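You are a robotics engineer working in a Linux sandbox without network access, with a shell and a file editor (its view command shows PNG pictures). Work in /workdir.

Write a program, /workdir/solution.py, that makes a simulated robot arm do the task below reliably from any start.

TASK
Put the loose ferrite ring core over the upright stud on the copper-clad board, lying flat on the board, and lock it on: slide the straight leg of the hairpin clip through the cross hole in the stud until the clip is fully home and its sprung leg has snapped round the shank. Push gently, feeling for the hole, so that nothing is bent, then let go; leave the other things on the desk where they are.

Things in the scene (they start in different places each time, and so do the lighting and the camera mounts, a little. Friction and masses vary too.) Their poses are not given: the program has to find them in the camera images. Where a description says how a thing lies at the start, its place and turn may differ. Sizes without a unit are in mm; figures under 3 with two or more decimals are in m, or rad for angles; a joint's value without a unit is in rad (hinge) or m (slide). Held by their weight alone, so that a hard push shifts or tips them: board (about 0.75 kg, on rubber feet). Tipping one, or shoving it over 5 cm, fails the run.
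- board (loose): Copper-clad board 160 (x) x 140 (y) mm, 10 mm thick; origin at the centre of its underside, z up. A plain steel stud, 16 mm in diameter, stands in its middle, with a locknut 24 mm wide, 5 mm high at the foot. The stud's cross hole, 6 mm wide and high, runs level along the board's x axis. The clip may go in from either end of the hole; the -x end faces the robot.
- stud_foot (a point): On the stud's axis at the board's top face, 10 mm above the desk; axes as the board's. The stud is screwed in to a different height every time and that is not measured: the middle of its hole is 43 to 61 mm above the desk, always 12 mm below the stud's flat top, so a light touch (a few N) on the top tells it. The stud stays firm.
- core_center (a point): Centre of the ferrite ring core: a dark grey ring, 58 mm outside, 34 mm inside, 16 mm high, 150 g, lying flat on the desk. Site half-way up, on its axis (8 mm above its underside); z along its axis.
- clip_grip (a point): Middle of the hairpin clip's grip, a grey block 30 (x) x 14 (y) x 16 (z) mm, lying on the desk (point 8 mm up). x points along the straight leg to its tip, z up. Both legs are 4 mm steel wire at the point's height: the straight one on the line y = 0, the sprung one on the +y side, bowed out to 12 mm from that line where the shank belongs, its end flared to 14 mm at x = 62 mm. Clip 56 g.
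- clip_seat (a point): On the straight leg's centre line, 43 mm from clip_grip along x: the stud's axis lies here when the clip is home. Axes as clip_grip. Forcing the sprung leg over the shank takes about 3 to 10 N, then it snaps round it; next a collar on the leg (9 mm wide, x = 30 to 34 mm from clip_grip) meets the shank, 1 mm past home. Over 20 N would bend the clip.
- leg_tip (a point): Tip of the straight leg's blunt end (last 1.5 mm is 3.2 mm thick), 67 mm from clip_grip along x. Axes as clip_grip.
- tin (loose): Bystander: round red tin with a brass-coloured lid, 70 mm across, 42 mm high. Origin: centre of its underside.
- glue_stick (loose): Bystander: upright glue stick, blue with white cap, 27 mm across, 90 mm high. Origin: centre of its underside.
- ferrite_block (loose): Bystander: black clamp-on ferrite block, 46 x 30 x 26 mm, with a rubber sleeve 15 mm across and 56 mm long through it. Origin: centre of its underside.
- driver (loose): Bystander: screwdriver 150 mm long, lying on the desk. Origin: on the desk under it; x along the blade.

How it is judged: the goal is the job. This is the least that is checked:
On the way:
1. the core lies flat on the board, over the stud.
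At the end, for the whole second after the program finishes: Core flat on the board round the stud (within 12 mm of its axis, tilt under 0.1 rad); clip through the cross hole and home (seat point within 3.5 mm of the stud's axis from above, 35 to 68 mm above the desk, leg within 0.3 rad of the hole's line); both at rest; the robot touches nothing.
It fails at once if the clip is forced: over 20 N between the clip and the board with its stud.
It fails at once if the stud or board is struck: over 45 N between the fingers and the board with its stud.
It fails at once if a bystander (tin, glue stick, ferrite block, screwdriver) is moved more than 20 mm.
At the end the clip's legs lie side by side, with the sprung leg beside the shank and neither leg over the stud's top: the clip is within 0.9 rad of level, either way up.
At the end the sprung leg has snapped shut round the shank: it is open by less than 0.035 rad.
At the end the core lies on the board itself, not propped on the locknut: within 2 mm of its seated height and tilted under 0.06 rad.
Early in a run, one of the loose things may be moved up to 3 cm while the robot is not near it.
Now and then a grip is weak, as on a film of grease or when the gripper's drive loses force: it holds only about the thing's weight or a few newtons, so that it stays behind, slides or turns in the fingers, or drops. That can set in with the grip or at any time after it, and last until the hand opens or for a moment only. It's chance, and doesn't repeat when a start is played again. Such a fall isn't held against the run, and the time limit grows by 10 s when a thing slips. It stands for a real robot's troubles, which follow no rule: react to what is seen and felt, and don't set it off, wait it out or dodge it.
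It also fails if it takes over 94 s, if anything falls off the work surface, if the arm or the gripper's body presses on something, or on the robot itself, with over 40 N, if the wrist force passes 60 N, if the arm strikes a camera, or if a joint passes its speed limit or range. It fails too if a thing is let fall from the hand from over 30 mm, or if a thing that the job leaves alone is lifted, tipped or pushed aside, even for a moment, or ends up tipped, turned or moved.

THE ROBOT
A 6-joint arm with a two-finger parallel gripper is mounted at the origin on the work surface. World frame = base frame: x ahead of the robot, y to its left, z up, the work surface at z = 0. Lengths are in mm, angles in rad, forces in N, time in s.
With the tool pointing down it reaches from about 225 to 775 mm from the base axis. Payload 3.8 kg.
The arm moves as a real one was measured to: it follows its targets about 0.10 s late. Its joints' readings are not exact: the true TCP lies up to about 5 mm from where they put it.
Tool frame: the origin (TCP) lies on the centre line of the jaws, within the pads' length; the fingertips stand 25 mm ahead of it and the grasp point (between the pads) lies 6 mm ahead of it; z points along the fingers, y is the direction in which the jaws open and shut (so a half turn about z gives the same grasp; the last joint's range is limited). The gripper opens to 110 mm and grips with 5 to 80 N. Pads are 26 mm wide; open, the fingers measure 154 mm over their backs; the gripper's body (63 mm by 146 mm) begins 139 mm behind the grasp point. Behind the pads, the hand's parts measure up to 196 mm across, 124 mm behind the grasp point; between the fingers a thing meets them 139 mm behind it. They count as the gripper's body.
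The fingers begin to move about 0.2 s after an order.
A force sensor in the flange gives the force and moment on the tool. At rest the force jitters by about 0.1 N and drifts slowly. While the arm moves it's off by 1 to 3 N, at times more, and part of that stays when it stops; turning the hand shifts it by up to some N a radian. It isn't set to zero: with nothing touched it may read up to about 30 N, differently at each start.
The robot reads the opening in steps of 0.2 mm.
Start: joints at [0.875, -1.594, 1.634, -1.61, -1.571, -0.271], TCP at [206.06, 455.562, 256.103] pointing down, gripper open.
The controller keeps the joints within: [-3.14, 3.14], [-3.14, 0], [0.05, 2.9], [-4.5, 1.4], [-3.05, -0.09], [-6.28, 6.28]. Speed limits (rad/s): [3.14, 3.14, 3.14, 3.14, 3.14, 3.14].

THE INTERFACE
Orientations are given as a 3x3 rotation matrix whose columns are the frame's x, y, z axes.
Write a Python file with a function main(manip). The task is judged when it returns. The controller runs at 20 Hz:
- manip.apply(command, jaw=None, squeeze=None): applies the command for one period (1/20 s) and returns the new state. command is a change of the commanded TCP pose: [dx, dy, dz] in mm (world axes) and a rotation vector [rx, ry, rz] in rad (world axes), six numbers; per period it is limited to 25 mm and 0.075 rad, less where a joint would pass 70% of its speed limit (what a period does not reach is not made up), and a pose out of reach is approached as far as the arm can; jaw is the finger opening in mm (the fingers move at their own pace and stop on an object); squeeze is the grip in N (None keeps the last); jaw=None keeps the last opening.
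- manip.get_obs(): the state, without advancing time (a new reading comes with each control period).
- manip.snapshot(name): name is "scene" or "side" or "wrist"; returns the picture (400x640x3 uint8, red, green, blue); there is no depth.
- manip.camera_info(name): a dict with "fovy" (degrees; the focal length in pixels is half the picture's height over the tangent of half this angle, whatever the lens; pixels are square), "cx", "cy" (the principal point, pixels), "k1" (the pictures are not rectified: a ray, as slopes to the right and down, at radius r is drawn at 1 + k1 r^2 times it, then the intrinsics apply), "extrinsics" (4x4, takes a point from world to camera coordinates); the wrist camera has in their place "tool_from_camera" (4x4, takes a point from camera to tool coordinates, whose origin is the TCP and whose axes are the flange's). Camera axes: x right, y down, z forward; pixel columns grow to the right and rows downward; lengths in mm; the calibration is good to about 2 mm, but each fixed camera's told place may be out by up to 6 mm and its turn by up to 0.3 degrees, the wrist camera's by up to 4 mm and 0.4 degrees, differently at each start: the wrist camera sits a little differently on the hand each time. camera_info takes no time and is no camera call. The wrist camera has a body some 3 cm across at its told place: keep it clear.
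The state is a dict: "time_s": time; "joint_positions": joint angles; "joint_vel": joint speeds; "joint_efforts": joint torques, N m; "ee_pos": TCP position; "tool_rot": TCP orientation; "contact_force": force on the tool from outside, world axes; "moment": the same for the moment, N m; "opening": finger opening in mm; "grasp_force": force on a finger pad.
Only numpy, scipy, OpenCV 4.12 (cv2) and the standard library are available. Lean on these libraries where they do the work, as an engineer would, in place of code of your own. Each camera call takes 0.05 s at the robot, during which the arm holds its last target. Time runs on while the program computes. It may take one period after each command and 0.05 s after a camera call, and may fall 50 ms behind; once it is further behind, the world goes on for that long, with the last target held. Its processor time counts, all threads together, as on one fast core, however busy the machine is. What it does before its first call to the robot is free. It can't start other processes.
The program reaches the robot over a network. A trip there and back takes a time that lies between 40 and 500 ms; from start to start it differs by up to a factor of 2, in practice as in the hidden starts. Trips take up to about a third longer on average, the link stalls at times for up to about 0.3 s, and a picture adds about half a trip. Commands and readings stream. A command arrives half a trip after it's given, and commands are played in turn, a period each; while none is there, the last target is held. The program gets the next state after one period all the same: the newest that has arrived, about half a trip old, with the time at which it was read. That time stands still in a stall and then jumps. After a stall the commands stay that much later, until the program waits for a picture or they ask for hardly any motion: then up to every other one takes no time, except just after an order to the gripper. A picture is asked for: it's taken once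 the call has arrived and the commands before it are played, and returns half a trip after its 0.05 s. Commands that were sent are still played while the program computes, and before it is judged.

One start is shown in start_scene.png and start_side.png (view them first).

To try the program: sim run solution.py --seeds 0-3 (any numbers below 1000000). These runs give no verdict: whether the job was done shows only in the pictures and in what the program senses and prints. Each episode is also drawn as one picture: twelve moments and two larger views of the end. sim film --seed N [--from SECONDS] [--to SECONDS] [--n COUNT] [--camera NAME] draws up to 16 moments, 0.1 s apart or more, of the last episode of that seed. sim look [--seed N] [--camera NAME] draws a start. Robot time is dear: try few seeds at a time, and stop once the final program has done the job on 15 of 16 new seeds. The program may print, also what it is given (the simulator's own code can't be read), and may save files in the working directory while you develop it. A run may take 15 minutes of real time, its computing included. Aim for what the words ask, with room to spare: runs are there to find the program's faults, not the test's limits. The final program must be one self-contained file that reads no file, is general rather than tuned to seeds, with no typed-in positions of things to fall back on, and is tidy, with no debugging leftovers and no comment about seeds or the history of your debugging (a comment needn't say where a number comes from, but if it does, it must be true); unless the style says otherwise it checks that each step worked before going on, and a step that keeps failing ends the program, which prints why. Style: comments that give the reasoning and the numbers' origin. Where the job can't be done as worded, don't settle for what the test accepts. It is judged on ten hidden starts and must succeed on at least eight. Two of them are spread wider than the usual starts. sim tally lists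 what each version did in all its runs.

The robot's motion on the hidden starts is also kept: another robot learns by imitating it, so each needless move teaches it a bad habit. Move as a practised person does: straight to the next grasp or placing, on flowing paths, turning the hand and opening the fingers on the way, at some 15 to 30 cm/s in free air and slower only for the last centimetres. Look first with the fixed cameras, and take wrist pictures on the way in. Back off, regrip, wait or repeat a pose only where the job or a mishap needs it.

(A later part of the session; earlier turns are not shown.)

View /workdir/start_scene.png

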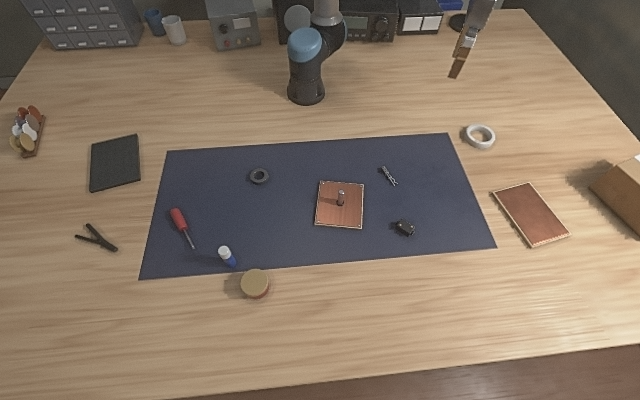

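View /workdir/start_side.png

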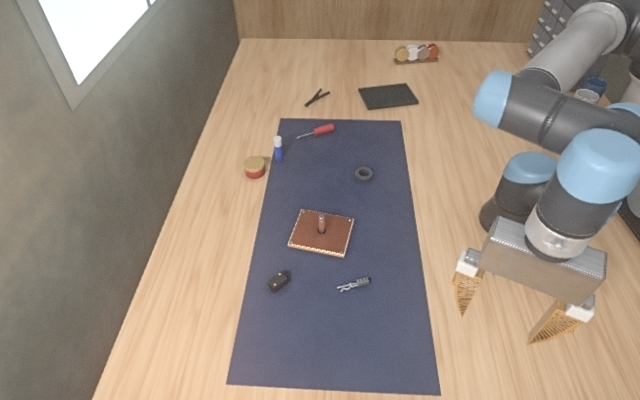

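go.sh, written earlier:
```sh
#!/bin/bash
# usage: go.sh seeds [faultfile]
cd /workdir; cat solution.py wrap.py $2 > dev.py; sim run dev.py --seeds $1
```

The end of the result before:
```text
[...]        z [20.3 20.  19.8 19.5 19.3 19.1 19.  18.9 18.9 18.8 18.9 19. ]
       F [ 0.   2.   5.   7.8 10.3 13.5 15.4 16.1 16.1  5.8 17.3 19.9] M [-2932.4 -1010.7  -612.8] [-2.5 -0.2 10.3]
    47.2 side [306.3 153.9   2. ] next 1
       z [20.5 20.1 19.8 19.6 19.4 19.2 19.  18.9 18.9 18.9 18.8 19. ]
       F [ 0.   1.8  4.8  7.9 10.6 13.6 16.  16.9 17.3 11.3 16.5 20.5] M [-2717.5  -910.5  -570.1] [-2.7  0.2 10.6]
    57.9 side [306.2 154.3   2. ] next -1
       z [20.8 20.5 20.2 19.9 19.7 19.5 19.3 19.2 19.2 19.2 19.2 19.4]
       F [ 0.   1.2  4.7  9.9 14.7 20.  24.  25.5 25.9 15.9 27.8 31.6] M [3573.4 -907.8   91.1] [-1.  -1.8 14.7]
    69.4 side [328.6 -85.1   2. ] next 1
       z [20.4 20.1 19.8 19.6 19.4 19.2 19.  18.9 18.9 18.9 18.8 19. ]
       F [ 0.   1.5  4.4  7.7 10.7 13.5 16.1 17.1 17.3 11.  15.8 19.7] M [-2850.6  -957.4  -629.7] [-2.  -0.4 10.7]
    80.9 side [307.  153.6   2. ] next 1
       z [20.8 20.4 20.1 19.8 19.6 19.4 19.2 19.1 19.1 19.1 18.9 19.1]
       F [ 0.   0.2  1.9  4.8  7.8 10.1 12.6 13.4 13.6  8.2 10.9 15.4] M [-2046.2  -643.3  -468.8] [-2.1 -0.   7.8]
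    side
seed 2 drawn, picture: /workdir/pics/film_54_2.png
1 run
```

```bash
cd /workdir && wc -l solution.py && sed -n 1,470p solution.py
```

```bash
cd /workdir && sed -n '470,$p' solution.py
```

```bash
cd /workdir && cat go.sh wrap.py fl.py f3.py ex2.py edlib.py tr.py; sim tally | tail -40
```

```text
1064 solution.py
"""Put the ferrite core over the stud and lock it on with the hairpin clip.

The fixed cameras tell roughly where things are; a wrist picture on the way in
tells exactly. The cross hole leaves the leg only 1 mm a side, far less than the
arm's and the cameras' errors, so the leg is aimed by relative measurements in
which those errors cancel: sideways from one picture that shows both the leg and
the stud's top, in height from touching that top with the leg itself.

Every step is checked. After a mishap, what is badly held is put down, what is
lost is looked for, and the step starts again from the grasp.

Lengths are in mm, angles in rad, forces in N. Positions are in the world as the
joint readings tell it, in which the desk may lie a few mm off z = 0.
"""
from collections import deque, namedtuple

import cv2
import numpy as np
from numpy.linalg import norm
from scipy.ndimage import uniform_filter1d
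from scipy.optimize import minimize
from scipy.spatial.transform import Rotation

cv2.setNumThreads(1)  # The processor time of all threads counts, so more gain nothing.

# From the task's description.
PERIOD = 0.05
FINGERTIP = 25.0          # Ahead of the TCP.
BOARD_HALF = np.array([80.0, 70.0])
BOARD_TOP = 10.0
STUD_RADIUS = 8.0
MEAN_STUD_TOP = 64.0      # The hole is at 43 to 61 mm, the top 12 mm above it.
HOLE_DEPTH = 12.0
CORE_WIDTH = 58.0
BLOCK_WIDTH = 14.0        # Of the clip's grip block, as is its height.
BLOCK_HEIGHT = 16.0
WIRE_RADIUS = 2.0
LEG_HEIGHT = 8.0          # Of the legs' centre lines when the clip lies flat.
SEAT = 43.0               # From the block's middle along the straight leg, as is TIP.
TIP = 67.0

# Motion.
SPEED = 290.0             # mm/s in free air.
ACCELERATION = 700.0      # mm/s^2: full speed in 0.4 s.
TURN_RATE = 1.3           # rad/s, under the controller's 1.5.
TRAVEL = 130.0            # TCP height at which what is carried clears the 90 mm glue stick.
STAND_BACK = 20.0         # Looking from this far short keeps a thing clear of the fingers.

# Grips. A rise is the TCP's height over the underside of what is taken.
CORE_JAW = 76.0           # 9 mm a side round the core.
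CORE_SQUEEZE = 25.0       # Ample for 1.5 N of weight.
CORE_RISE = FINGERTIP + 4.5  # Allows for the arm's error: the desk's height is not known yet.
CLIP_JAW = 30.0           # Narrow, because the clip may lie right beside the board.
CLIP_SQUEEZE = 60.0       # Firm: a touch at the tip has a 60 mm lever on the pads.
CLIP_RISE = FINGERTIP + 2.0  # Deep, because the pads are softest at their very tips.
LOOSE_SQUEEZE = 12.0      # Carries either thing, but lets the desk press it level.

# Feeling. Readings trail the orders by about 0.2 s, so the speed sets the overshoot.
FEEL_SPEED = 5.0          # mm/s: 1 mm of overshoot.
PUSH_LIMIT = 13.0         # Above the 10 N the snap may take, under the 20 N that bend the clip.

TRIES = 8
UP = np.array([0.0, 0.0, 1.0])


class Mishap(Exception):
    """A step did not work; the message tells what was seen or felt."""


def turn(yaw):
    """Rotation about the vertical."""
    c, s = np.cos(yaw), np.sin(yaw)
    return np.array([[c, -s, 0.0], [s, c, 0.0], [0.0, 0.0, 1.0]])


def wrap(angle):
    return (angle + np.pi) % (2 * np.pi) - np.pi


def at_height(point, z):
    return np.array([point[0], point[1], z])


def spread(reach, step):
    """Evenly stepped values from about -reach to reach, with 0 among them."""
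    count = round(reach / step)
    return step * np.arange(-count, count + 1)


def lattice(*axes):
    return np.stack(np.meshgrid(*axes, indexing="ij"), -1)


class Pose(namedtuple("Pose", "pos yaw")):
    """A level frame: its origin and its turn about the vertical."""

    def world(self, local):
        return self.pos + np.asarray(local) @ turn(self.yaw).T

    def local(self, world):
        return (world - self.pos) @ turn(self.yaw)

    def covers(self, world, half_sizes):
        """Whether points lie over a rectangle centred on this frame."""
        return (np.abs(self.local(world)[..., :2]) <= half_sizes).all(-1)

    def at(self, z):
        return Pose(at_height(self.pos, z), self.yaw)


# ------------------------------------------------------------------------------ outlines
# An outline is an array [points, outward normals] of a thing's edges seen from above, with
# the origin on its underside. Edges, unlike colours, survive glare and tinted light.

def polyline(corners, z, step):
    """Edge points along the corners, with normals to the right of the way."""
    points, normals = [], []
    for a, b in zip(np.array(corners, float), np.array(corners[1:], float)):
        count = max(1, round(norm(b - a) / step))
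        dx, dy = (b - a) / norm(b - a)
        points += [[*(a + (i + 0.5) / count * (b - a)), z] for i in range(count)]
        normals += [[dy, -dx, 0.0]] * count
    return np.array([points, normals])


def rectangle(x, y, z, step):
    return polyline([(-x, -y), (x, -y), (x, y), (-x, y), (-x, -y)], z, step)


def circle(radius, z, count):
    angles = np.linspace(0, 2 * np.pi, count, endpoint=False)
    normals = np.c_[np.cos(angles), np.sin(angles), np.zeros(count)]
    return np.array([radius * normals + z * UP, normals])


def wire(centre_line, z):
    points, normals = polyline(centre_line, z, 1.5)
    return np.hstack([[points + side * WIRE_RADIUS * normals, side * normals] for side in (1, -1)])


def fingertips(opening):
    """Both fingertips' silhouettes in the tool frame, as fitted to wrist pictures."""
    t = np.linspace(0.08, 0.92, 14)[:, None]
    points, normals = [], []
    for side in (1, -1):
        front = np.array([-13.0, side * (opening / 2 - 0.3), FINGERTIP - 2])
        back = front + [26.0, 0.0, 0.0]
        points += [front + t * (back - front),
                   front + [0, side, 0] + 30 * t * [0, 0.43 * side, -1],
                   back + 30 * t * [0, 0.03 * side, -1]]
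        normals += [np.tile(normal, (len(t), 1)) for normal in
                    ([0, -side, 0], [-0.9, 0.4 * side, 0], [0.4, -0.9 * side, 0])]
    return np.array([np.vstack(points), np.vstack(normals)])


def clip_drawing():
    """The clip's brightness at 3 mm a cell, rows along its length: wires 1, block 0.5."""
    drawing = np.zeros((39, 108), np.float32)  # Drawn at 1 mm a pixel, the block round (28, 16).
    drawing[9:24, 13:44] = 0.5
    legs = [np.int32(np.rint(line) + (28, 16)) for line in (SPRUNG_LEG, [(15, 0), (65, 0)])]
    cv2.polylines(drawing, legs, False, 1.0, 3)
    coarse = cv2.resize(drawing.T, (13, 36), interpolation=cv2.INTER_AREA)
    return cv2.GaussianBlur(coarse, (0, 0), 0.6)


CORE = np.hstack([circle(CORE_WIDTH / 2, 16, 72), circle(17, 16, 48)])
STUD_TOP = circle(STUD_RADIUS, 0, 36)
BOARD = rectangle(*BOARD_HALF, BOARD_TOP, 3)
# Pictures show the copper ending 3 mm inside a pale rim. On the mat the rim's outer edge is
# the plainer one, on bare wood its inner edge.
BOARD_RIM = np.hstack([BOARD, rectangle(*(BOARD_HALF - 3), BOARD_TOP, 3)])

# The sprung leg's centre line was traced in a wrist picture. The straight leg's outline is
# broken at the collar; the edges across it, at the collar and the tip, fix it lengthways.
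WAIST = 52.0
SPRUNG_LEG = [(15, 5.6), (30.5, 6.8), (34.8, 5.2), (37.8, 8.6), (SEAT, 10.2), (48.2, 8.6),
              (WAIST, 5.0), (60.6, 12.3)]
LEGS = np.hstack(
    [wire(line, LEG_HEIGHT) for line in ([(16, 0), (29, 0)], [(35, 0), (66, 0)], SPRUNG_LEG)]
    + [polyline([(x, -y), (x, y)], LEG_HEIGHT, 1) for x, y in ((TIP, 1.6), (34, 4), (30, -4))])
CLIP = np.hstack([LEGS, rectangle(15, BLOCK_WIDTH / 2, BLOCK_HEIGHT, 1.5)])
CLIP_DRAWING = clip_drawing()

# The ways the clip can lie: its whole outline, and that of its legs if they are level.
Lie = namedtuple("Lie", "outline legs")
UPRIGHT = Lie(CLIP, LEGS)
UPSIDE_DOWN = Lie(CLIP * [1, -1, 1], LEGS * [1, -1, 1])
ON_SIDE = Lie(np.hstack([wire([(16, 0), (66, 0)], 12),
                         rectangle(15, BLOCK_HEIGHT / 2, BLOCK_WIDTH, 1.5)]), None)


# -------------------------------------------------------------------------------- vision

class Shot:
    """A picture, its camera's pose (4x4, camera to world), and 1 where the view is clear."""

    def __init__(self, image, info, pose, clear=None):
        self.image = cv2.GaussianBlur(image.astype(np.float32), (0, 0), 0.6)
        self.clear = np.ones(image.shape[:2], np.float32) if clear is None else clear
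        self.focal = image.shape[0] / 2 / np.tan(np.radians(info["fovy"]) / 2)
        self.centre = np.array([info["cx"], info["cy"]])
        self.k1 = info["k1"]
        self.rot, self.pos = pose[:3, :3], pose[:3, 3]

    def project(self, points):
        local = (points - self.pos) @ self.rot
        slope = local[..., :2] / local[..., 2:]
        # The cap lies outside the picture; without it the lens model folds far points back in.
        r2 = np.minimum(slope[..., :1] ** 2 + slope[..., 1:] ** 2, 3.0)
        return self.centre + self.focal * slope * (1 + self.k1 * r2)

    def sample(self, image, points, border):
        pixels = self.project(points).astype(np.float32).reshape(-1, points.shape[-2], 2)
        return cv2.remap(image, pixels, None, cv2.INTER_LINEAR, borderMode=border)

    def colours(self, points):
        return self.sample(self.image, points, cv2.BORDER_REPLICATE).reshape(points.shape)

    def steps(self, points, normals):
        """Colour just inside each edge point less that just outside, about a pixel each way."""
        return self.colours(points - 0.6 * normals) - self.colours(points + 0.6 * normals)


# Scores for how well an outline sits on a picture's edges. The root keeps a few strong
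# edges, such as a highlight, from outvoting the rest.

def any_edge(steps):
    return np.sqrt(norm(steps, axis=-1)).mean(-1)


def warm_edge(steps):
    """For the orange fingers and the copper board, which are redder than what lies round."""
    return np.sqrt(norm(steps, axis=-1) + np.maximum(steps[..., 0] - steps[..., 2], 0)).mean(-1)


def steel_edge(steps):
    """For bare steel, which has more blue in it than the copper and the core behind it."""
    return (np.sign(steps[..., 2]) * np.sqrt(np.abs(steps[..., 2]))).mean(-1)


def maximise(score, start, scales):
    """Local maximum of score; scales are the first steps, and it ends at 3% of them."""
    n = len(start)
    result = minimize(lambda u: -score(start + u * scales), np.zeros(n), method="Nelder-Mead",
                      options={"initial_simplex": np.vstack([np.zeros(n), np.eye(n)]),
                               "xatol": 0.03, "fatol": 0.02})
    return start + result.x * scales, -result.fun


class Plane:
    """A level grid on which pictures are redrawn to scale, as if seen from straight above."""

    def __init__(self, centre, reach, cell, yaw=0.0):
        x, y = (spread(r, cell) for r in np.broadcast_to(reach, 2))
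        self.cell = cell
        self.points = Pose(centre, yaw).world(lattice(x, y, [0.0])[:, :, 0])

    def streaks(self, shot):
        """By how much things under 30 mm wide outshine their ground in their dimmest colour."""
        disc = cv2.getStructuringElement(cv2.MORPH_ELLIPSE, (2 * round(15 / self.cell) + 1,) * 2)
        dimmest = shot.colours(self.points + LEG_HEIGHT * UP).min(-1)
        return cv2.morphologyEx(dimmest, cv2.MORPH_TOPHAT, disc)

    def edges(self, shot, height):
        """Edge directions as doubled angles, so that it is all one which side is brighter."""
        points = self.points + height * UP
        view = cv2.GaussianBlur(shot.colours(points), (0, 0), 0.5)
        gx = cv2.Sobel(view, cv2.CV_32F, 0, 1, scale=1 / 8)
        gy = cv2.Sobel(view, cv2.CV_32F, 1, 0, scale=1 / 8)
        xx, yy, xy = (product @ np.ones(3, np.float32) for product in (gx * gx, gy * gy, gx * gy))
        # Slopes under 6 grey levels a cell are mostly noise.
        weight = shot.sample(shot.clear, points, cv2.BORDER_CONSTANT) / (xx + yy + 6 ** 2)
        return (xx - yy) * weight, 2 * xy * weight

    def match(self, edges, outline, yaw):
        """For each cell, the outline's agreement with the edges there.

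        It is 1 at best. Things in plain view reach 0.6 to 0.9, clutter up to about 0.45.
        """
        points, normals = outline @ turn(yaw).T
        cells = np.rint(points[:, :2] / self.cell).astype(int)
        low = np.minimum(cells.min(0), 0)
        nx, ny = normals[:, :2].T
        total = 0
        for field, weights in zip(edges, (nx * nx - ny * ny, 2 * nx * ny)):
            kernel = np.zeros(np.maximum(cells.max(0), 0) - low + 1, np.float32)
            np.add.at(kernel, tuple((cells - low).T), weights / len(cells))
            total = total + cv2.filter2D(field, -1, kernel, anchor=(-low[::-1]).tolist(),
                                         borderType=cv2.BORDER_CONSTANT)
        return total

    def best(self, scores, yaws):
        """The pose and score of the highest of scores[yaw, cell]."""
        k, i, j = np.unravel_index(np.argmax(scores), np.shape(scores))
        return Pose(self.points[i, j].copy(), yaws[k]), scores[k][i, j]


def search(shot, outline, guess, reach, cell, turns=(0.0,)):
    """Best pose for an outline within reach (along x, y) of a guess, and its agreement."""
    plane = Plane(guess.pos, np.max(reach) + norm(outline[0, :, :2], axis=1).max(), cell)
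    edges = plane.edges(shot, outline[0, :, 2].mean())
    near = guess.covers(plane.points, reach)
    yaws = guess.yaw + np.asarray(turns)
    return plane.best([plane.match(edges, outline, yaw) * near for yaw in yaws], yaws)


def refine(shot, outline, pose, edge, scales):
    """Fit an outline to a fraction of a pixel. Scales are for x, y, z, yaw; 0 holds one fixed."""
    # A search may end on a shadow's edge, so first try a few steps each way.
    trials = pose.world(lattice(spread(4, 1), spread(4, 1), [0.0]).reshape(-1, 3) * scales[0])
    points, normals = outline @ turn(pose.yaw).T
    values = np.r_[trials[edge(shot.steps(trials[:, None] + points, normals)).argmax()], pose.yaw]
    free = np.nonzero(scales)[0]

    def score(trial):
        values[free] = trial
        turned = outline @ turn(values[3]).T
        return edge(shot.steps(turned[0] + values[:3], turned[1]))

    values[free], _ = maximise(score, values[free], np.array(scales)[free])
    return Pose(values[:3], values[3])


def find_stud_top(shot, guess, reach):
    """Centre of the stud's top, taken to be at the guess's height; reach is along x and y."""
    def score(shifts):
        centres = guess.pos + shifts @ turn(guess.yaw).T[:2]
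        return steel_edge(shot.steps(centres[..., None, :] + STUD_TOP[0], STUD_TOP[1]))

    trials = lattice(spread(reach[0], 0.8), spread(reach[1], 0.8)).reshape(-1, 2)
    shift, quality = maximise(score, trials[score(trials).argmax()], 0.4)
    if quality < 2:  # It scores from 4 to 10 in practice.
        raise Mishap("the stud's top is not to be seen")
    return Pose(guess.world([*shift, 0]), guess.yaw)


def intersect(rays):
    """The point nearest to rays, each given by two points."""
    across = [np.eye(3) - np.outer(b - a, b - a) / norm(b - a) ** 2 for a, b in rays]
    return np.linalg.solve(sum(across), sum(m @ a for m, (a, _) in zip(across, rays)))


def camera_error(shot, opening):
    """How far the wrist camera sits from its told place, from a shot in the tool frame."""
    points, normals = fingertips(opening)

    def score(errors):
        return warm_edge(shot.steps(points - errors[..., None, :], normals))

    # Up to 4 mm of shift, and 0.4 degrees of turn that look like 1.5 mm more.
    trials = lattice(spread(6, 1), spread(6, 0.75), spread(3, 3)).reshape(-1, 3)
    return maximise(score, trials[score(trials).argmax()], np.array([0.5, 0.5, 1.5]))[0]


# Recognisers for wrist shots: a thing's pose near a guess and what else there is to know
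# of it, or None. The first reach covers a 30 mm shift plus the fixed cameras' error; the
# second, which takes much longer, covers where a dropped thing may have bounced.

def recognise_core(shot, guess):
    for reach, cell in ((48, 1.5), (150, 2.0)):
        core, agreement = search(shot, CORE, guess, reach, cell)
        if agreement > 0.5:
            return refine(shot, CORE, core, any_edge, (0.5, 0.5, 0, 0)), None
    return None


def recognise_clip(shot, guess):
    for lies, reach, cell, turns, enough in (
            ((UPRIGHT, UPSIDE_DOWN), 48, 1.5, spread(0.3, 0.06), 0.6),
            ((UPRIGHT, UPSIDE_DOWN, ON_SIDE), 120, 2.0, spread(np.pi, 0.08), 0.47)):
        found = []
        for lie in lies:
            clip, agreement = search(shot, lie.outline, guess, reach, cell, turns)
            # The outline on its side is just a block and a rod. That fits a level clip too,
            # hence the handicap, and the screwdriver, hence the test that the block is grey.
            block = clip.world(lattice(spread(10, 5), spread(3, 3), [BLOCK_WIDTH]).reshape(-1, 3))
            red, green, _ = shot.colours(block).mean(0)
            if red < 1.25 * green:
                found.append((agreement - 0.15 * (lie is ON_SIDE), clip, lie))
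        agreement, clip, lie = max(found, key=lambda item: item[0], default=(0, None, None))
        if agreement > enough:
            return refine(shot, lie.outline, clip, any_edge, (0.5, 0.5, 0, 0.02)), lie
    return None


class Survey:
    """The desk within the arm's reach, as the two fixed cameras see it."""

    CENTRE, REACH = np.array([500.0, 0.0, 0.0]), (300, 510)

    def __init__(self, manip):
        self.shots = []
        for name in ("scene", "side"):
            info = manip.camera_info(name)
            self.shots.append(Shot(manip.snapshot(name), info, np.linalg.inv(info["extrinsics"])))

    @staticmethod
    def agree(plane, scene, side):
        """Mean of both cameras' scores, allowing for calibrations that differ by 8 mm or so."""
        size = 2 * round(8 / plane.cell) + 1
        return (scene + cv2.dilate(side, np.ones((size, size), np.uint8))) / 2

    def find(self, outline, cell, yaws):
        plane = Plane(self.CENTRE, self.REACH, cell)
        edges = [plane.edges(shot, outline[0, 0, 2]) for shot in self.shots]
        return plane.best([self.agree(plane, *(plane.match(e, outline, yaw) for e in edges))
                           for yaw in yaws], yaws)[0]

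    def core(self):
        return self.find(CORE, 2.5, [0.0])

    def board(self):
        return self.find(BOARD, 6.0, spread(1.5, 0.1))  # Its -x end faces the robot.

    def clips(self, board):
        """The three likeliest poses of the clip off the board, each up to a half turn.

        From here the wires are hardly a pixel wide, too thin for edges. The clip shows as
        a lone streak, brighter than its ground in all three colours. So does the
        screwdriver's blade, so the best streaks are then compared with a drawing.
        """
        plane = Plane(self.CENTRE, np.add(self.REACH, 30), 3.0)
        # The first 8 grey levels are noise; beyond some 30, brighter is no more telling.
        streaks = [np.tanh((plane.streaks(shot) - 8).clip(0) / 25) for shot in self.shots]
        yaws, scores = spread(1.6, 0.2), []
        for yaw in yaws:
            local = lattice(spread(54, plane.cell), spread(54, plane.cell)) @ turn(yaw)[:2, :2]
            x, y = np.abs(np.moveaxis(local, -1, 0))
            inside = (x < 40) & (y < 8)  # The clip is 82 mm long and 14 to 21 mm wide.
            around = (x < 54) & (y < 20) & ((x > 44) | (y > 12))
            kernel = np.float32(inside / inside.sum() - 1.5 * around / around.sum())
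            scores.append(self.agree(plane, *(cv2.filter2D(s, -1, kernel) for s in streaks)))
        scores = np.array(scores)
        scores[:, board.covers(plane.points, BOARD_HALF + 10)] = -1
        scores[:, np.abs(plane.points[..., 1]) > self.REACH[1] - 25] = -1

        def likeness(pose):
            patch = Plane(pose.pos, (63, 27), 3.0, pose.yaw)
            return np.mean([cv2.matchTemplate(patch.streaks(shot), CLIP_DRAWING,
                                              cv2.TM_CCOEFF_NORMED).max() for shot in self.shots])

        found = []
        for _ in range(5):
            middle, alone = plane.best(scores, yaws)
            scores[:, norm(plane.points - middle.pos, axis=-1) < 50] = -1
            middle = max((Pose(middle.pos, middle.yaw + t) for t in spread(0.2, 0.1)), key=likeness)
            block = middle.world([-26, -3, 0])
            found.append((alone + likeness(middle), Pose(block, middle.yaw)))
        return [pose for _, pose in sorted(found, key=lambda item: -item[0])[:3]]

    def clutter(self, centre, reach):
        """Points round a centre, and the edges both cameras see there: things on the desk."""
        plane = Plane(centre, reach, 2.5)
        return plane.points, np.minimum(*(cv2.blur(np.hypot(*plane.edges(shot, 10)), (5, 5))
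                                          for shot in self.shots))

    def free_yaw(self, centre, wanted):
        """The hand's yaw, near the wanted one, that leaves the fingers round the core most room."""
        points, clutter = self.clutter(centre, 100)

        def cost(yaw):
            hand = Pose(centre, yaw)
            fingers = hand.covers(points, (28, 90)) & ~hand.covers(points, (28, 42))
            return clutter[fingers].mean() + 0.06 * abs(yaw - wanted)

        return min(wanted + spread(1.5, 0.25), key=cost)


# -------------------------------------------------------------------------------- motion
```

```text

def timed_path(points, radius, speed, end_speed):
    """One position a period along the points, the first included, their corners rounded off."""
    points = [p for i, p in enumerate(points) if i == 0 or norm(p - points[i - 1]) > 0.01]
    if len(points) == 1:
        return np.array(points * 2)
    t = np.linspace(0, 1, 40)[:, None]
    curve = [points[0]]
    for i in range(1, len(points) - 1):
        corner, ends = points[i], []
        for j in (i - 1, i + 1):
            share = 0.99 if j in (0, len(points) - 1) else 0.49  # Inner legs serve two corners.
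            leg = points[j] - corner
            ends.append(corner + leg * min(share, radius / norm(leg)))
        curve += list((1 - t) ** 2 * ends[0] + 2 * t * (1 - t) * corner + t ** 2 * ends[1])
    curve = np.array(curve + [points[-1]])
    along = np.r_[0, np.cumsum(norm(np.diff(curve, axis=0), axis=1))]

    def position(distances):
        return np.column_stack([np.interp(distances, along, axis) for axis in curve.T])

    # The fastest pace that keeps to the acceleration in setting off and stopping, and to
    # twice that in bends, which the arm's lag smooths further.
    s, ds = np.linspace(0, along[-1], 200, retstep=True)
    bend = np.r_[0, norm(np.diff(position(s), 2, axis=0), axis=1), 0] / ds ** 2
    v2 = np.minimum(speed ** 2, 2 * ACCELERATION / (uniform_filter1d(bend, 5) + 1e-9))
    v2[[0, -1]] = 0, end_speed ** 2
    gain = 2 * ACCELERATION * s
    v2 = np.minimum(np.minimum.accumulate(v2 - gain) + gain,
                    np.minimum.accumulate((v2 + gain)[::-1])[::-1] - gain)
    v = np.sqrt(v2.clip(0))
    times = np.r_[0, np.cumsum(2 * ds / (v[1:] + v[:-1]))]
    ticks = np.linspace(0, times[-1], int(np.ceil(times[-1] / PERIOD)) + 1)
    return position(np.interp(ticks, times, s))


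def contact_height(heights, forces):
    """Where a falling tip first touched: the knee of the best flat-then-rising line.

    Returns that height and the stiffness beyond it. The stiffness has to be fitted too:
    force traces show from 0.7 to 3.5 N/mm at the leg's tip, depending on the grip.
    """
    fits = []
    for knee in np.linspace(heights.min(), heights.max(), 120):
        terms = np.c_[np.ones(len(heights)), np.maximum(knee - heights, 0)]
        line = np.linalg.lstsq(terms, forces, rcond=None)[0]
        fits.append((norm(terms @ line - forces), knee, line[1]))
    return min(fits)[1:]


class Arm:
    """Keeps the commanded pose. The hand points down; its yaw is its camera side's bearing."""

    def __init__(self, manip):
        self.manip = manip
        self.state = manip.get_obs()
        self.pos, self.rot = self.state["ee_pos"].copy(), self.state["tool_rot"].copy()
        self.yaw = np.arctan2(-self.rot[1, 0], -self.rot[0, 0])
        self.lean = 0.0          # Roll about the level axis across the jaws, positive to the right.
        self.stride = np.zeros(3)
        self.jaw, self.squeeze = None, None
        self.held_width = None
        self.recent = deque([self.state] * 12, maxlen=12)
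        self.camera = manip.camera_info("wrist")
        self.camera_error = None

    @property
    def pose(self):
        return Pose(self.pos, self.yaw)

    @property
    def force(self):
        return self.state["contact_force"]

    def step(self, pos, yaw):
        rot = Rotation.from_euler("ZX", [yaw, self.lean]).as_matrix() * [-1, 1, -1]
        self.stride = pos - self.pos
        command = np.r_[self.stride, Rotation.from_matrix(rot @ self.rot.T).as_rotvec()]
        self.state = self.manip.apply(command, jaw=self.jaw, squeeze=self.squeeze)
        self.pos, self.rot, self.yaw = pos, rot, yaw
        self.recent.append(self.state)

    def trace(self, key, count):
        """The last readings of one kind, oldest first."""
        return np.array([state[key] for state in self.recent][-count:])

    def hold(self, until, seconds):
        """Stay put until a condition holds or the time runs out."""
        for _ in range(round(seconds / PERIOD)):
            if until():
                return
            self.step(self.pos, self.yaw)

    def move(self, *points, yaw=None, lean=0.0, radius=50.0, speed=SPEED, end_speed=0.0, stop=None):
        """Go by way of the points in one sweep. False if the stop condition ended it early."""
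        path = timed_path([self.pos, *points], radius, speed, end_speed)
        start = np.array([self.yaw, self.lean])
        swing = np.array([self.yaw if yaw is None else yaw, lean]) - start
        # The hand turns in the upper part of a path, where the fingers are clear of things,
        # and that part is slowed if need be. The turn eases in and out, peaking at 1.5
        # times its mean rate.
        high = np.nonzero(path[:, 2] > min(100, path[:, 2].max() - 25))[0]
        first, last = min(high[0], len(path) - 2), max(high[-1], 1)
        pace = np.ones(len(path) - 1)
        pace[first:last] = max(1.0, 1.5 * norm(swing) / (TURN_RATE * PERIOD * (last - first)))
        clock = np.r_[0, np.cumsum(np.maximum(pace, uniform_filter1d(pace, 3)))]
        for now in np.linspace(0, clock[-1], int(np.ceil(clock[-1] - 1e-6)) + 1)[1:]:
            share = np.clip((now - clock[first]) / (clock[last] - clock[first]), 0, 1)
            heading, self.lean = start + swing * share ** 2 * (3 - 2 * share)
            self.step(np.array([np.interp(now, clock, axis) for axis in path.T]), heading)
            if stop and stop():
                return False
        return True

    def brake(self):
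        """Run out from a move that was cut short, without going any lower."""
        stride = at_height(self.stride, max(self.stride[2], 0))
        for share in (0.75, 0.5, 0.25):
            self.step(self.pos + share * stride, self.yaw)

    def too_far_ahead(self, direction, speed):
        """Whether the link has stalled, so that orders sent now would be carried out unfelt."""
        return (self.pos - self.state["ee_pos"]) @ direction > 0.3 * speed + 1.5

    def creep(self, goal, speed, stop):
        """Go straight and slowly, feeling the way. False if the stop condition ended it early."""
        length = norm(goal - self.pos)
        direction = (goal - self.pos) / max(length, 1e-9)
        for _ in range(round((length / speed + 3) / PERIOD)):  # 3 s to spare for stalls.
            left = (goal - self.pos) @ direction
            if left < 1e-6:
                return True
            stride = 0.0 if self.too_far_ahead(direction, speed) else min(left, speed * PERIOD)
            self.step(self.pos + stride * direction, self.yaw)
            if stop():
                break
        return False

    def pressed(self, direction, force):
        """A stop condition: a push in this direction, of this force, from now on.

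        The sensor's zero wanders by a newton or two as the arm moves, but slowly. So half
        of the force must have come in the last 0.4 s, unless it is beyond all doubt.
        """
        zero = self.force

        def condition():
            total = (self.force - zero) @ direction
            lately = (self.force - self.trace("contact_force", 9)[0]) @ direction
            return (total > force and lately > force / 2) or total > force + 4

        return condition

    def grip(self, squeeze, width):
        """Close the fingers on a thing of known width.

        They are sent only 12 mm past it, so if the core drops out they still straddle the stud.
        """
        self.jaw, self.squeeze, self.held_width = width - 12, squeeze, width
        before, readings = self.state["opening"], deque(maxlen=3)

        def closed():
            readings.append((self.state["time_s"], self.state["opening"]))
            seconds, travel = np.ptp(readings, axis=0)
            return readings[0][1] < before - 2 and travel < 0.5 and seconds > PERIOD

        self.hold(closed, 1.5)
        opening = self.state["opening"]
        if self.empty() or opening > width + 3:
            self.release(before)
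            raise Mishap(f"the fingers closed to {opening:.0f} mm on a thing {width:.0f} mm wide")

    def empty(self):
        """Whether nothing is held. The soft pads give by 3 mm, at their very tips by up to 9."""
        return self.held_width is None or self.state["opening"] < self.held_width - 10

    def weak(self):
        """Whether the pads' force has stayed well under the order for 0.3 s."""
        return self.trace("grasp_force", 6).max() < 0.7 * self.squeeze

    def release(self, jaw):
        """Open the fingers, and wait only until they have parted."""
        self.jaw, self.held_width = jaw, None
        parted = min(jaw - 1, self.state["opening"] + 6)
        self.hold(lambda: self.state["opening"] > parted, 1.5)

    def look(self):
        """A wrist shot. The first also corrects the camera's place by the open fingertips."""
        # The last 1.5 mm of lag are gone by the time the request reaches the camera.
        self.hold(lambda: norm(self.state["ee_pos"] - self.pos) < 1.5, 0.6)
        image = self.manip.snapshot("wrist")
        self.state = self.manip.get_obs()
        opening, mount = self.state["opening"], np.array(self.camera["tool_from_camera"])
        if self.camera_error is None:
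            self.camera_error = camera_error(Shot(image, self.camera, mount), opening)
        mount[:3, 3] += self.camera_error
        # Below the fingertips the picture is mostly hand, save for the gap between them.
        corners = np.array([[-15.0, side * opening / 2, FINGERTIP] for side in (1, -1)])
        (left, top), (right, _) = Shot(image, self.camera, mount).project(corners).astype(int)
        clear = np.ones(image.shape[:2], np.float32)
        clear[top:, :left + 3] = clear[top:, right - 3:] = 0
        tool = np.eye(4)
        tool[:3, :3], tool[:3, 3] = self.state["tool_rot"], self.state["ee_pos"]
        return Shot(image, self.camera, tool @ mount, clear)


# ------------------------------------------------------------------------------- the job

class Job:
    """What is known of the scene, and the steps. A step that fails raises a Mishap."""

    def __init__(self, manip):
        self.manip = manip
        self.arm = Arm(manip)
        self.survey = Survey(manip)
        self.board = self.survey.board()  # Its z becomes the desk's height once measured.
        self.stud = None                  # The stud's top, with the board's yaw.
        self.picked_at = None             # Where the thing in the hand was taken from.
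        self.grasp = None                 # The TCP's place in the frame of the held clip.
        self.fitted = None                # The clip's pose and lie once it is home.

    def run(self):
        core, clips = self.survey.core(), self.survey.clips(self.board)
        core = Pose(core.pos, self.survey.free_yaw(core.pos, self.board.yaw))
        if (self.repeat("placing the core", self.place_core, [core], CORE_RISE, CORE_JAW,
                        lambda: [self.survey.core()])
                and self.repeat("fitting the clip", self.fit_clip, clips, CLIP_RISE, CLIP_JAW,
                                lambda: self.survey.clips(self.board))):
            self.report()

    def repeat(self, name, step, guesses, rise, jaw, surveyed):
        """Try a step until it works, giving it the places to look for its thing."""
        def look_round():
            # Below the hand, then what the fingers hid, then the whole desk. The fingers
            # hide what fell behind them, so from any height start a little further back.
            below = Pose(self.arm.state["ee_pos"], self.arm.yaw)
            for back in (25 if below.pos[2] > 50 else 0, 100):
                yield Pose(below.world([-back, 0, 0]), below.yaw)
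            self.survey = Survey(self.manip)
            yield from surveyed()

        for attempt in range(TRIES):
            try:
                if attempt:
                    guesses = look_round() if self.arm.empty() else [self.lay_down(rise, jaw)]
                step(guesses)
                return True
            except Mishap as why:
                print(f"Mishap in {name}: {why}.")
        print(f"Stopping: {name} kept failing.")
        return False

    # ---- Shared by both things.

    def floor(self, point):
        return self.board.pos[2] + BOARD_TOP * self.board.covers(point, BOARD_HALF)

    def travel(self, goal, yaw, firm=False):
        """Up, over and down in one sweep, watching what is held and, if asked, how firmly."""
        arm = self.arm
        way = [at_height(point, TRAVEL) for point in (arm.pos, goal) if point[2] < TRAVEL - 1]

        def trouble():
            return arm.held_width is not None and (arm.empty() or (firm and arm.weak()))

        if not arm.move(*way, goal, yaw=wrap(yaw), stop=trouble):
            arm.brake()
            raise Mishap("it slipped out of the fingers" if arm.empty() else "the grip has weakened")

    def locate(self, guesses, recognise, jaw):
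        """Look at each guess in turn; returns what the recogniser made of the thing."""
        arm = self.arm
        arm.jaw, arm.held_width = jaw, None
        for guess in guesses:
            # What was let go just now is still between the fingers, and is seen from there.
            between = (arm.pos[2] < 50 and arm.pose.covers(guess.pos, 3)
                       and arm.state["opening"] > jaw - 20)
            for _ in range(3):
                guess = guess.at(self.floor(guess.pos))
                if not between:
                    self.travel(guess.at(TRAVEL).world([-STAND_BACK, 0, 0]), guess.yaw)
                found = recognise(arm.look(), guess)
                if found:
                    pose, (off, turned) = found[0], (7, 0.2) if between else (50, 0.7)
                    if (guess.covers(pose.pos, off) and abs(wrap(pose.yaw - guess.yaw)) < turned
                            and self.floor(pose.pos) == guess.pos[2]):
                        return found
                    guess = pose  # Seen too far aslant, or at the wrong height, to grasp by.
                elif not between:
                    break
                between = False
        raise Mishap("it is not to be seen")

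    def take(self, thing, rise, squeeze, width):
        """Grasp a thing; returns the TCP's true rise over it."""
        arm, goal = self.arm, thing.pos + rise * UP
        way, yaw = goal + 60 * UP, arm.yaw + wrap(thing.yaw - arm.yaw)
        if arm.pos[2] < goal[2] + 17:
            arm.move(goal, yaw=yaw, speed=40)
        elif self.board.covers(goal, BOARD_HALF + arm.jaw / 2 + 2):
            # A finger may come down on the board's edge or the core, so feel the way.
            arm.move(way, goal + 17 * UP, yaw=yaw, radius=25, end_speed=15)
            if not arm.creep(goal, 15, arm.pressed(UP, 5)):
                arm.move(at_height(goal, arm.state["ee_pos"][2] + 2))
        else:
            arm.move(way, goal, yaw=yaw, radius=35)
        self.picked_at = Pose(thing.pos, yaw)
        arm.grip(squeeze, width)
        return arm.pos[2] - thing.pos[2]
< truncated lines 310-317 >
...        clutter = self.survey.clutter(place.world([25, 0, 0]), 70)[1].mean()
            places.append((clutter + 0.02 * abs(aside), place, aside))
        return min(places, key=lambda item: item[0])[1:]

    def lay_down(self, rise, jaw):
        """Put down what is badly held: back where it was if the hand has hardly left there."""
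        arm, place = self.arm, self.picked_at
        if not place.covers(arm.pos, 30) or self.board.covers(place.pos, BOARD_HALF + TIP):
            place = self.spare_place()[0]
            # Drawing back on the way down lets the desk swing a hanging end level.
            self.travel(place.world([45, 0, 105]), place.yaw)
        arm.squeeze = LOOSE_SQUEEZE
        arm.move(place.world([0, 0, rise + 2]), yaw=place.yaw, speed=120)
        arm.release(jaw)
        return place

    def find_board(self, shot, measure_desk=False):
        """Allows for the board having been shifted 30 mm. Its size tells the desk's height."""
        board, agreement = search(shot, BOARD, self.board, 48, 3.0, spread(0.25, 0.05))
        if agreement < 0.3:  # The fingers hide up to a third of its outline.
            raise Mishap("the board is not where it was")
        self.board = refine(shot, BOARD_RIM, board, warm_edge, (1, 1, 2 * measure_desk, 0.01))

    def find_stud(self, shot):
        self.find_board(shot)
        self.stud = find_stud_top(shot, self.board.at(self.stud.pos[2]), (3, 3))

    # ---- The core.

    def place_core(self, guesses):
        arm = self.arm
        core, _ = self.locate(guesses, recognise_core, CORE_JAW)
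        yaw = self.survey.free_yaw(core.pos, arm.yaw) if arm.pos[2] > 50 else arm.yaw
        self.take(Pose(core.pos, yaw), CORE_RISE, CORE_SQUEEZE, CORE_WIDTH)
        # Setting down on the board is the pick-up again, 10 mm higher if it was off the desk.
        over_desk = arm.pos[2] - (self.floor(core.pos) - self.board.pos[2])

        # From 50 mm short of the stud, one shot shows the board, the stud and the held core.
        self.travel(self.board.at(TRAVEL).world([-50, 0, 0]), self.board.yaw)
        above = arm.look()
        self.find_board(above, measure_desk=True)
        held = Pose(arm.pos - (over_desk - self.board.pos[2]) * UP, 0.0)
        held, agreement = search(above, CORE, held, 14, 1.0)
        if arm.empty() or agreement < 0.3:  # The fingers hide much of its near half.
            raise Mishap("the core no longer lies level in the fingers")
        held = refine(above, CORE, held, any_edge, (0.5, 0.5, 0, 0))
        # The stud's top is nearer the core than the board is, so a tilt of the camera
        # matters less; seen from almost straight above, so does its unknown height.
        guess = self.board.at(self.board.pos[2] + MEAN_STUD_TOP)
        top = find_stud_top(above, guess, (6, 5))
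        seat = at_height(top.pos + arm.pos - held.pos, over_desk + BOARD_TOP)

        # The last 12 mm are felt: the core may have slid down in the fingers, or have
        # dropped ahead of them. Either way the shot afterwards tells how it lies.
        landed = arm.pressed(UP, 4)
        if (arm.move(at_height(seat, TRAVEL - 8), seat + 12 * UP, radius=25, speed=200,
                     end_speed=20)
                and arm.creep(seat + 2 * UP, 20, lambda: landed() or arm.empty())):
            arm.creep(seat - 4 * UP, 1.5 * FEEL_SPEED, lambda: landed() or arm.empty())
        felt_board = not arm.empty() and arm.state["ee_pos"][2] < seat[2] + 2
        arm.release(CORE_JAW)
        beside = arm.look()
        # A 34 mm bore under 5 mm off the 24 mm locknut's axis cannot rest on it. If it was
        # not felt to reach the board, leave room for the picture's error too.
        if self.core_offset(beside) > (5.0 if felt_board else 3.5):
            raise Mishap("the core is not seated round the stud")

        # The two lines of sight to the stud's top cross at its height, to about 2 mm.
        rays = [(above.pos, top.pos), (beside.pos, find_stud_top(beside, top, (8, 5)).pos)]
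        self.stud = self.board.at(intersect(rays)[2])

    def core_offset(self, shot):
        """How far the core lies from the stud's axis; infinite if it is not there."""
        self.find_board(shot)
        core, agreement = search(shot, CORE, Pose(self.board.pos + BOARD_TOP * UP, 0.0), 12, 1.0)
        core = refine(shot, CORE, core, any_edge, (0.5, 0.5, 0, 0))
        return norm((core.pos - self.board.pos)[:2]) if agreement > 0.35 else np.inf

    # ---- The clip.

    def fit_clip(self, guesses):
        arm = self.arm
        clip, lie = self.locate(guesses, recognise_clip, CLIP_JAW)
        if lie is ON_SIDE:
            clip, lie = self.locate([self.roll_over(clip)], recognise_clip, CLIP_JAW)
        if lie is ON_SIDE:
            raise Mishap("the clip still lies on its side")
        rise = self.take(clip, CLIP_RISE, CLIP_SQUEEZE, BLOCK_WIDTH)
        if self.floor(clip.world([TIP - 5, 0, 0])) > self.floor(clip.pos):
            raise Mishap("the clip lay tilted, with its legs on the board")
        self.aim(lie, rise)
        zero = self.enter_hole(self.touch_top())
        self.fitted = self.drive_home(lie, zero), lie
        arm.release(CLIP_JAW)
        arm.move(arm.pos + 50 * UP)

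    def roll_over(self, clip):
        """Lay a clip that fell on its side level again; returns about where.

        It is set down with the hand leaning past the block's tipping point, which is at
        atan(16 / 14) = 0.85 rad. At 1 rad the gripper's body still clears the desk. The
        block juts 4 mm from the fingertips, and its low edge must be resting on the desk
        when they part and draw out from under it, or it topples back.
        """
        arm, (place, aside) = self.arm, self.spare_place()
        self.take(clip, FINGERTIP + 4, CORE_SQUEEZE, BLOCK_HEIGHT)
        side = np.sign(aside)
        lean = -1.0 * side  # Away from the board.
        self.travel(place.world([0, 0, TRAVEL]), place.yaw)
        arm.move(place.world([0, 0, 36]), lean=lean, speed=150)
        arm.hold(lambda: False, 0.3)  # Leaning shifts the force sensor's zero.
        arm.creep(place.world([0, 0, 16]), 1.5 * FEEL_SPEED, arm.pressed(UP, 2.5))
        arm.release(BLOCK_HEIGHT + 2)
        arm.move(arm.pose.world([0, 25 * side, 1]), arm.pose.world([0, 25 * side, 40]),
                 lean=lean, radius=10, speed=80)
        return Pose(place.world([0, -18 * side, 0]), place.yaw)

    def tip_at(self, x, y, z):
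        """The TCP's place that puts the held leg's tip at x, y, z from the stud top's middle."""
        return self.stud.world(self.grasp + [x - TIP, y, z - LEG_HEIGHT])

    def aim(self, lie, rise):
        """Bring the leg to just short of the stud's top and measure both in one shot."""
        arm = self.arm
        for _ in range(2):  # A second look only if the board was moved meanwhile.
            planned = self.stud
            goal = planned.world([-15 - TIP, 0, 10 + rise - LEG_HEIGHT])
            if norm(goal - arm.pos) > 50:
                self.travel(goal, planned.yaw, firm=True)
            else:
                arm.move(goal, yaw=planned.yaw)
            shot = arm.look()
            self.find_board(shot)
            self.stud = self.board.at(planned.pos[2])
            if norm(self.stud.pos - planned.pos) < 5:
                break
        self.stud = find_stud_top(shot, self.stud, (3, 3))
        held, agreement = search(shot, lie.legs, Pose(arm.pos - rise * UP, arm.yaw), (10, 3), 0.9)
        # The pads square the clip to the hand. Only the legs' ends are fitted finely: they
        # are what must meet the hole, and the fingers' shadow does not reach them.
        held = refine(shot, lie.legs[:, lie.legs[0, :, 0] > WAIST], held, any_edge, (0.4, 0.4, 0, 0))
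        self.grasp = held.local(arm.pos)
        # More than 5 mm forward, the pads would pinch the sprung leg.
        if arm.empty() or agreement < 0.4 or abs(self.grasp[0]) > 5:
            raise Mishap("the clip has slid or turned in the fingers")

    def touch_top(self):
        """Lower the leg on to the stud; returns the z, as tip_at takes it, at which they met.

        With the tip 2 mm short of the axis, the sprung leg's end passes beside the stud.
        """
        arm, tip_at = self.arm, self.tip_at
        touched, snagged = arm.pressed(UP, 2.3), arm.pressed(-turn(arm.yaw)[:, 0], 3)
        if not arm.move(tip_at(-2, 0, 9), tip_at(-2, 0, 6.5), yaw=self.stud.yaw, radius=4, speed=45,
                        end_speed=2 * FEEL_SPEED, stop=snagged):
            arm.move(tip_at(-15, 0, 10))
            raise Mishap("the clip droops and met the stud's side")
        ramp = []

        def felt():
            ramp.append((arm.state["ee_pos"][2] - tip_at(0, 0, 0)[2], arm.force[2]))
            return touched() or arm.weak()

        if arm.creep(tip_at(-2, 0, 5), 2 * FEEL_SPEED, felt):
            arm.creep(tip_at(-2, 0, -6), FEEL_SPEED, felt)
        for _ in range(2):  # Two readings more, on their way already, lengthen the ramp.
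            arm.step(arm.pos, arm.yaw)
            felt()
        heights, forces = np.array(ramp).T
        near = heights < heights[-1] + 7
        touch, stiffness = contact_height(heights[near], forces[near])
        if arm.weak() or stiffness < 0.45 or stiffness * (touch - heights[-1]) < 1.5:
            raise Mishap("the leg gave way on the stud's top")
        # 5 mm at the tip is a tilt of 0.08 rad; the hole takes 2 in 16, which is 0.125.
        if abs(touch - WIRE_RADIUS) > 5:
            raise Mishap("the clip is tilted in the fingers")
        return touch

    def enter_hole(self, touch):
        """Go down the stud's side and feel for the hole; returns the force sensor's zero.

        It ends with the tip 3 mm past the axis, just before the sprung leg meets the shank.
        """
        arm, tip_at, hole = self.arm, self.tip_at, touch - WIRE_RADIUS - HOLE_DEPTH
        way = [tip_at(-3, 0, touch + 1.5), tip_at(-12, 0, touch + 1.5)]

        def blocked():  # The board slides at 3.5 to 5 N, so less than that must do.
            return (zero - arm.force) @ turn(arm.yaw)[:, 0] > 2.2 or arm.empty() or arm.weak()

        # The leg passes from 1 mm off, so steps of 1.6 mm leave no gaps.
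        for y, z in ((0, 0), (0, -1.6), (0, 1.6), (1.4, 0), (-1.4, 0)):
            arm.move(*way, tip_at(-12, y, hole + z), tip_at(-10, y, hole + z), radius=3, speed=55,
                     end_speed=8)
            zero = np.median(arm.trace("contact_force", 12), axis=0)
            if (arm.creep(tip_at(-5, y, hole + z), 8, blocked)
                    and arm.creep(tip_at(3, y, hole + z), 16, blocked)):
                return zero
            arm.move(tip_at(-12, y, hole + z), speed=55)
            if arm.empty() or arm.weak():
                raise Mishap("the grip gave way at the hole")
            self.find_stud(arm.look())  # Each miss nudges the board.
            way = []
        raise Mishap("the leg did not find the hole")

    def push(self, distance, zero, slope, wiggle):
        """Slide the clip on, working it up and down a little for as long as it is stiff.

        The snap can take more than it takes to slide the board, much of it in friction.
        A wiggle within the hole's play turns that friction upright, where the desk takes it.
        """
        arm = self.arm
        start, ahead = arm.pos, turn(arm.yaw)[:, 0]
        done, goal, phase = 0.0, distance, 0
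        for _ in range(round(10 / PERIOD)):  # It takes about 3 s.
            if (done >= goal and not phase) or norm(zero - arm.force) > PUSH_LIMIT or arm.empty():
                return
            resistance = (zero - arm.force) @ ahead
            reached = (arm.state["ee_pos"] - start) @ ahead
            if resistance > 2 and reached < goal - 4:
                # The waist has yet to pass the axis, however far the board has given way.
                goal = np.clip(reached + WAIST - SEAT + 1.3, goal, distance + 10)
            if phase or resistance > 2.5 and done < goal - 3:
                phase = (phase + 1) % 8  # 2.5 Hz, at which the arm follows 3/4 of the swing.
            speed = 4.0 if phase else 10.0
            if not arm.too_far_ahead(ahead, speed):
                done = min(goal, done + speed * PERIOD)
            lift = slope * done + wiggle * np.sin(np.pi * phase / 4)
            arm.step(start + done * ahead + lift * UP, arm.yaw)

    def drive_home(self, lie, zero):
        """Push until a shot shows the seat on the stud's axis; returns the clip's pose."""
        arm, origin = self.arm, self.stud.pos
        short, offset, slope = TIP - SEAT - 3, self.grasp[0], 0.0
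        for attempt in range(4):
            # The collar stops it 1 mm past home; any short, the waist holds the leg open.
            self.push(short + 0.5, zero, slope, 1.0 + 0.3 * attempt)
            shot = arm.look()
            self.find_stud(shot)
            hand = arm.pose.at(self.stud.pos[2] - HOLE_DEPTH - LEG_HEIGHT)
            seen, agreement = search(shot, lie.legs, Pose(hand.world([-13, 0, 0]), hand.yaw),
                                     (17, 3), 0.9)
            # With the stud in the way this fit is rougher than the last: it only tells a slip.
            slid = agreement > 0.3 and abs(seen.local(arm.pos)[0] - offset) > 2.5
            if slid:
                offset = seen.local(arm.pos)[0]
            clip = Pose(hand.world([-offset, 0, 0]), hand.yaw)
            short = clip.local(self.stud.pos)[0] - SEAT
            if short < 1.2 and (agreement > 0.3 or not arm.empty()):
                return clip
            # Give up if the leg is hardly in, or before the board has been shoved too far.
            if short > TIP - SEAT - 2 or agreement < 0.3 or norm(self.stud.pos - origin) > 25:
                break
            if slid or arm.empty() or arm.weak():
                # Take a new grip. Let go, the clip sags by up to 0.125 rad, its block by 7 mm.
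                arm.release(CLIP_JAW)
                arm.move(arm.pose.world([-offset, 0, 0 if slope else -4]), speed=60)
                arm.grip(CLIP_SQUEEZE, BLOCK_WIDTH)
                offset, slope = 0.0, 0.07
        arm.move(arm.pose.world([-max(10, 42 - short), 0, 0]), speed=30)
        raise Mishap("the clip would not go home")

    def report(self):
        """Look at the finished work from above."""
        clip, lie = self.fitted
        shot = self.arm.look()
        try:
            self.find_stud(shot)
        except Mishap as why:
            print(f"The clip was pushed home, but the last look failed: {why}.")
            return
        clip, agreement = search(shot, lie.outline, clip, (8, 3), 0.9, spread(0.09, 0.03))
        if agreement > 0.3 and abs(clip.local(self.stud.pos)[0] - SEAT) < 3:
            print("Done: the core is seated and the clip is home.")
        else:
            print("The clip was pushed home, but does not look so now that it is let go.")


def main(manip):
    Job(manip).run()
```

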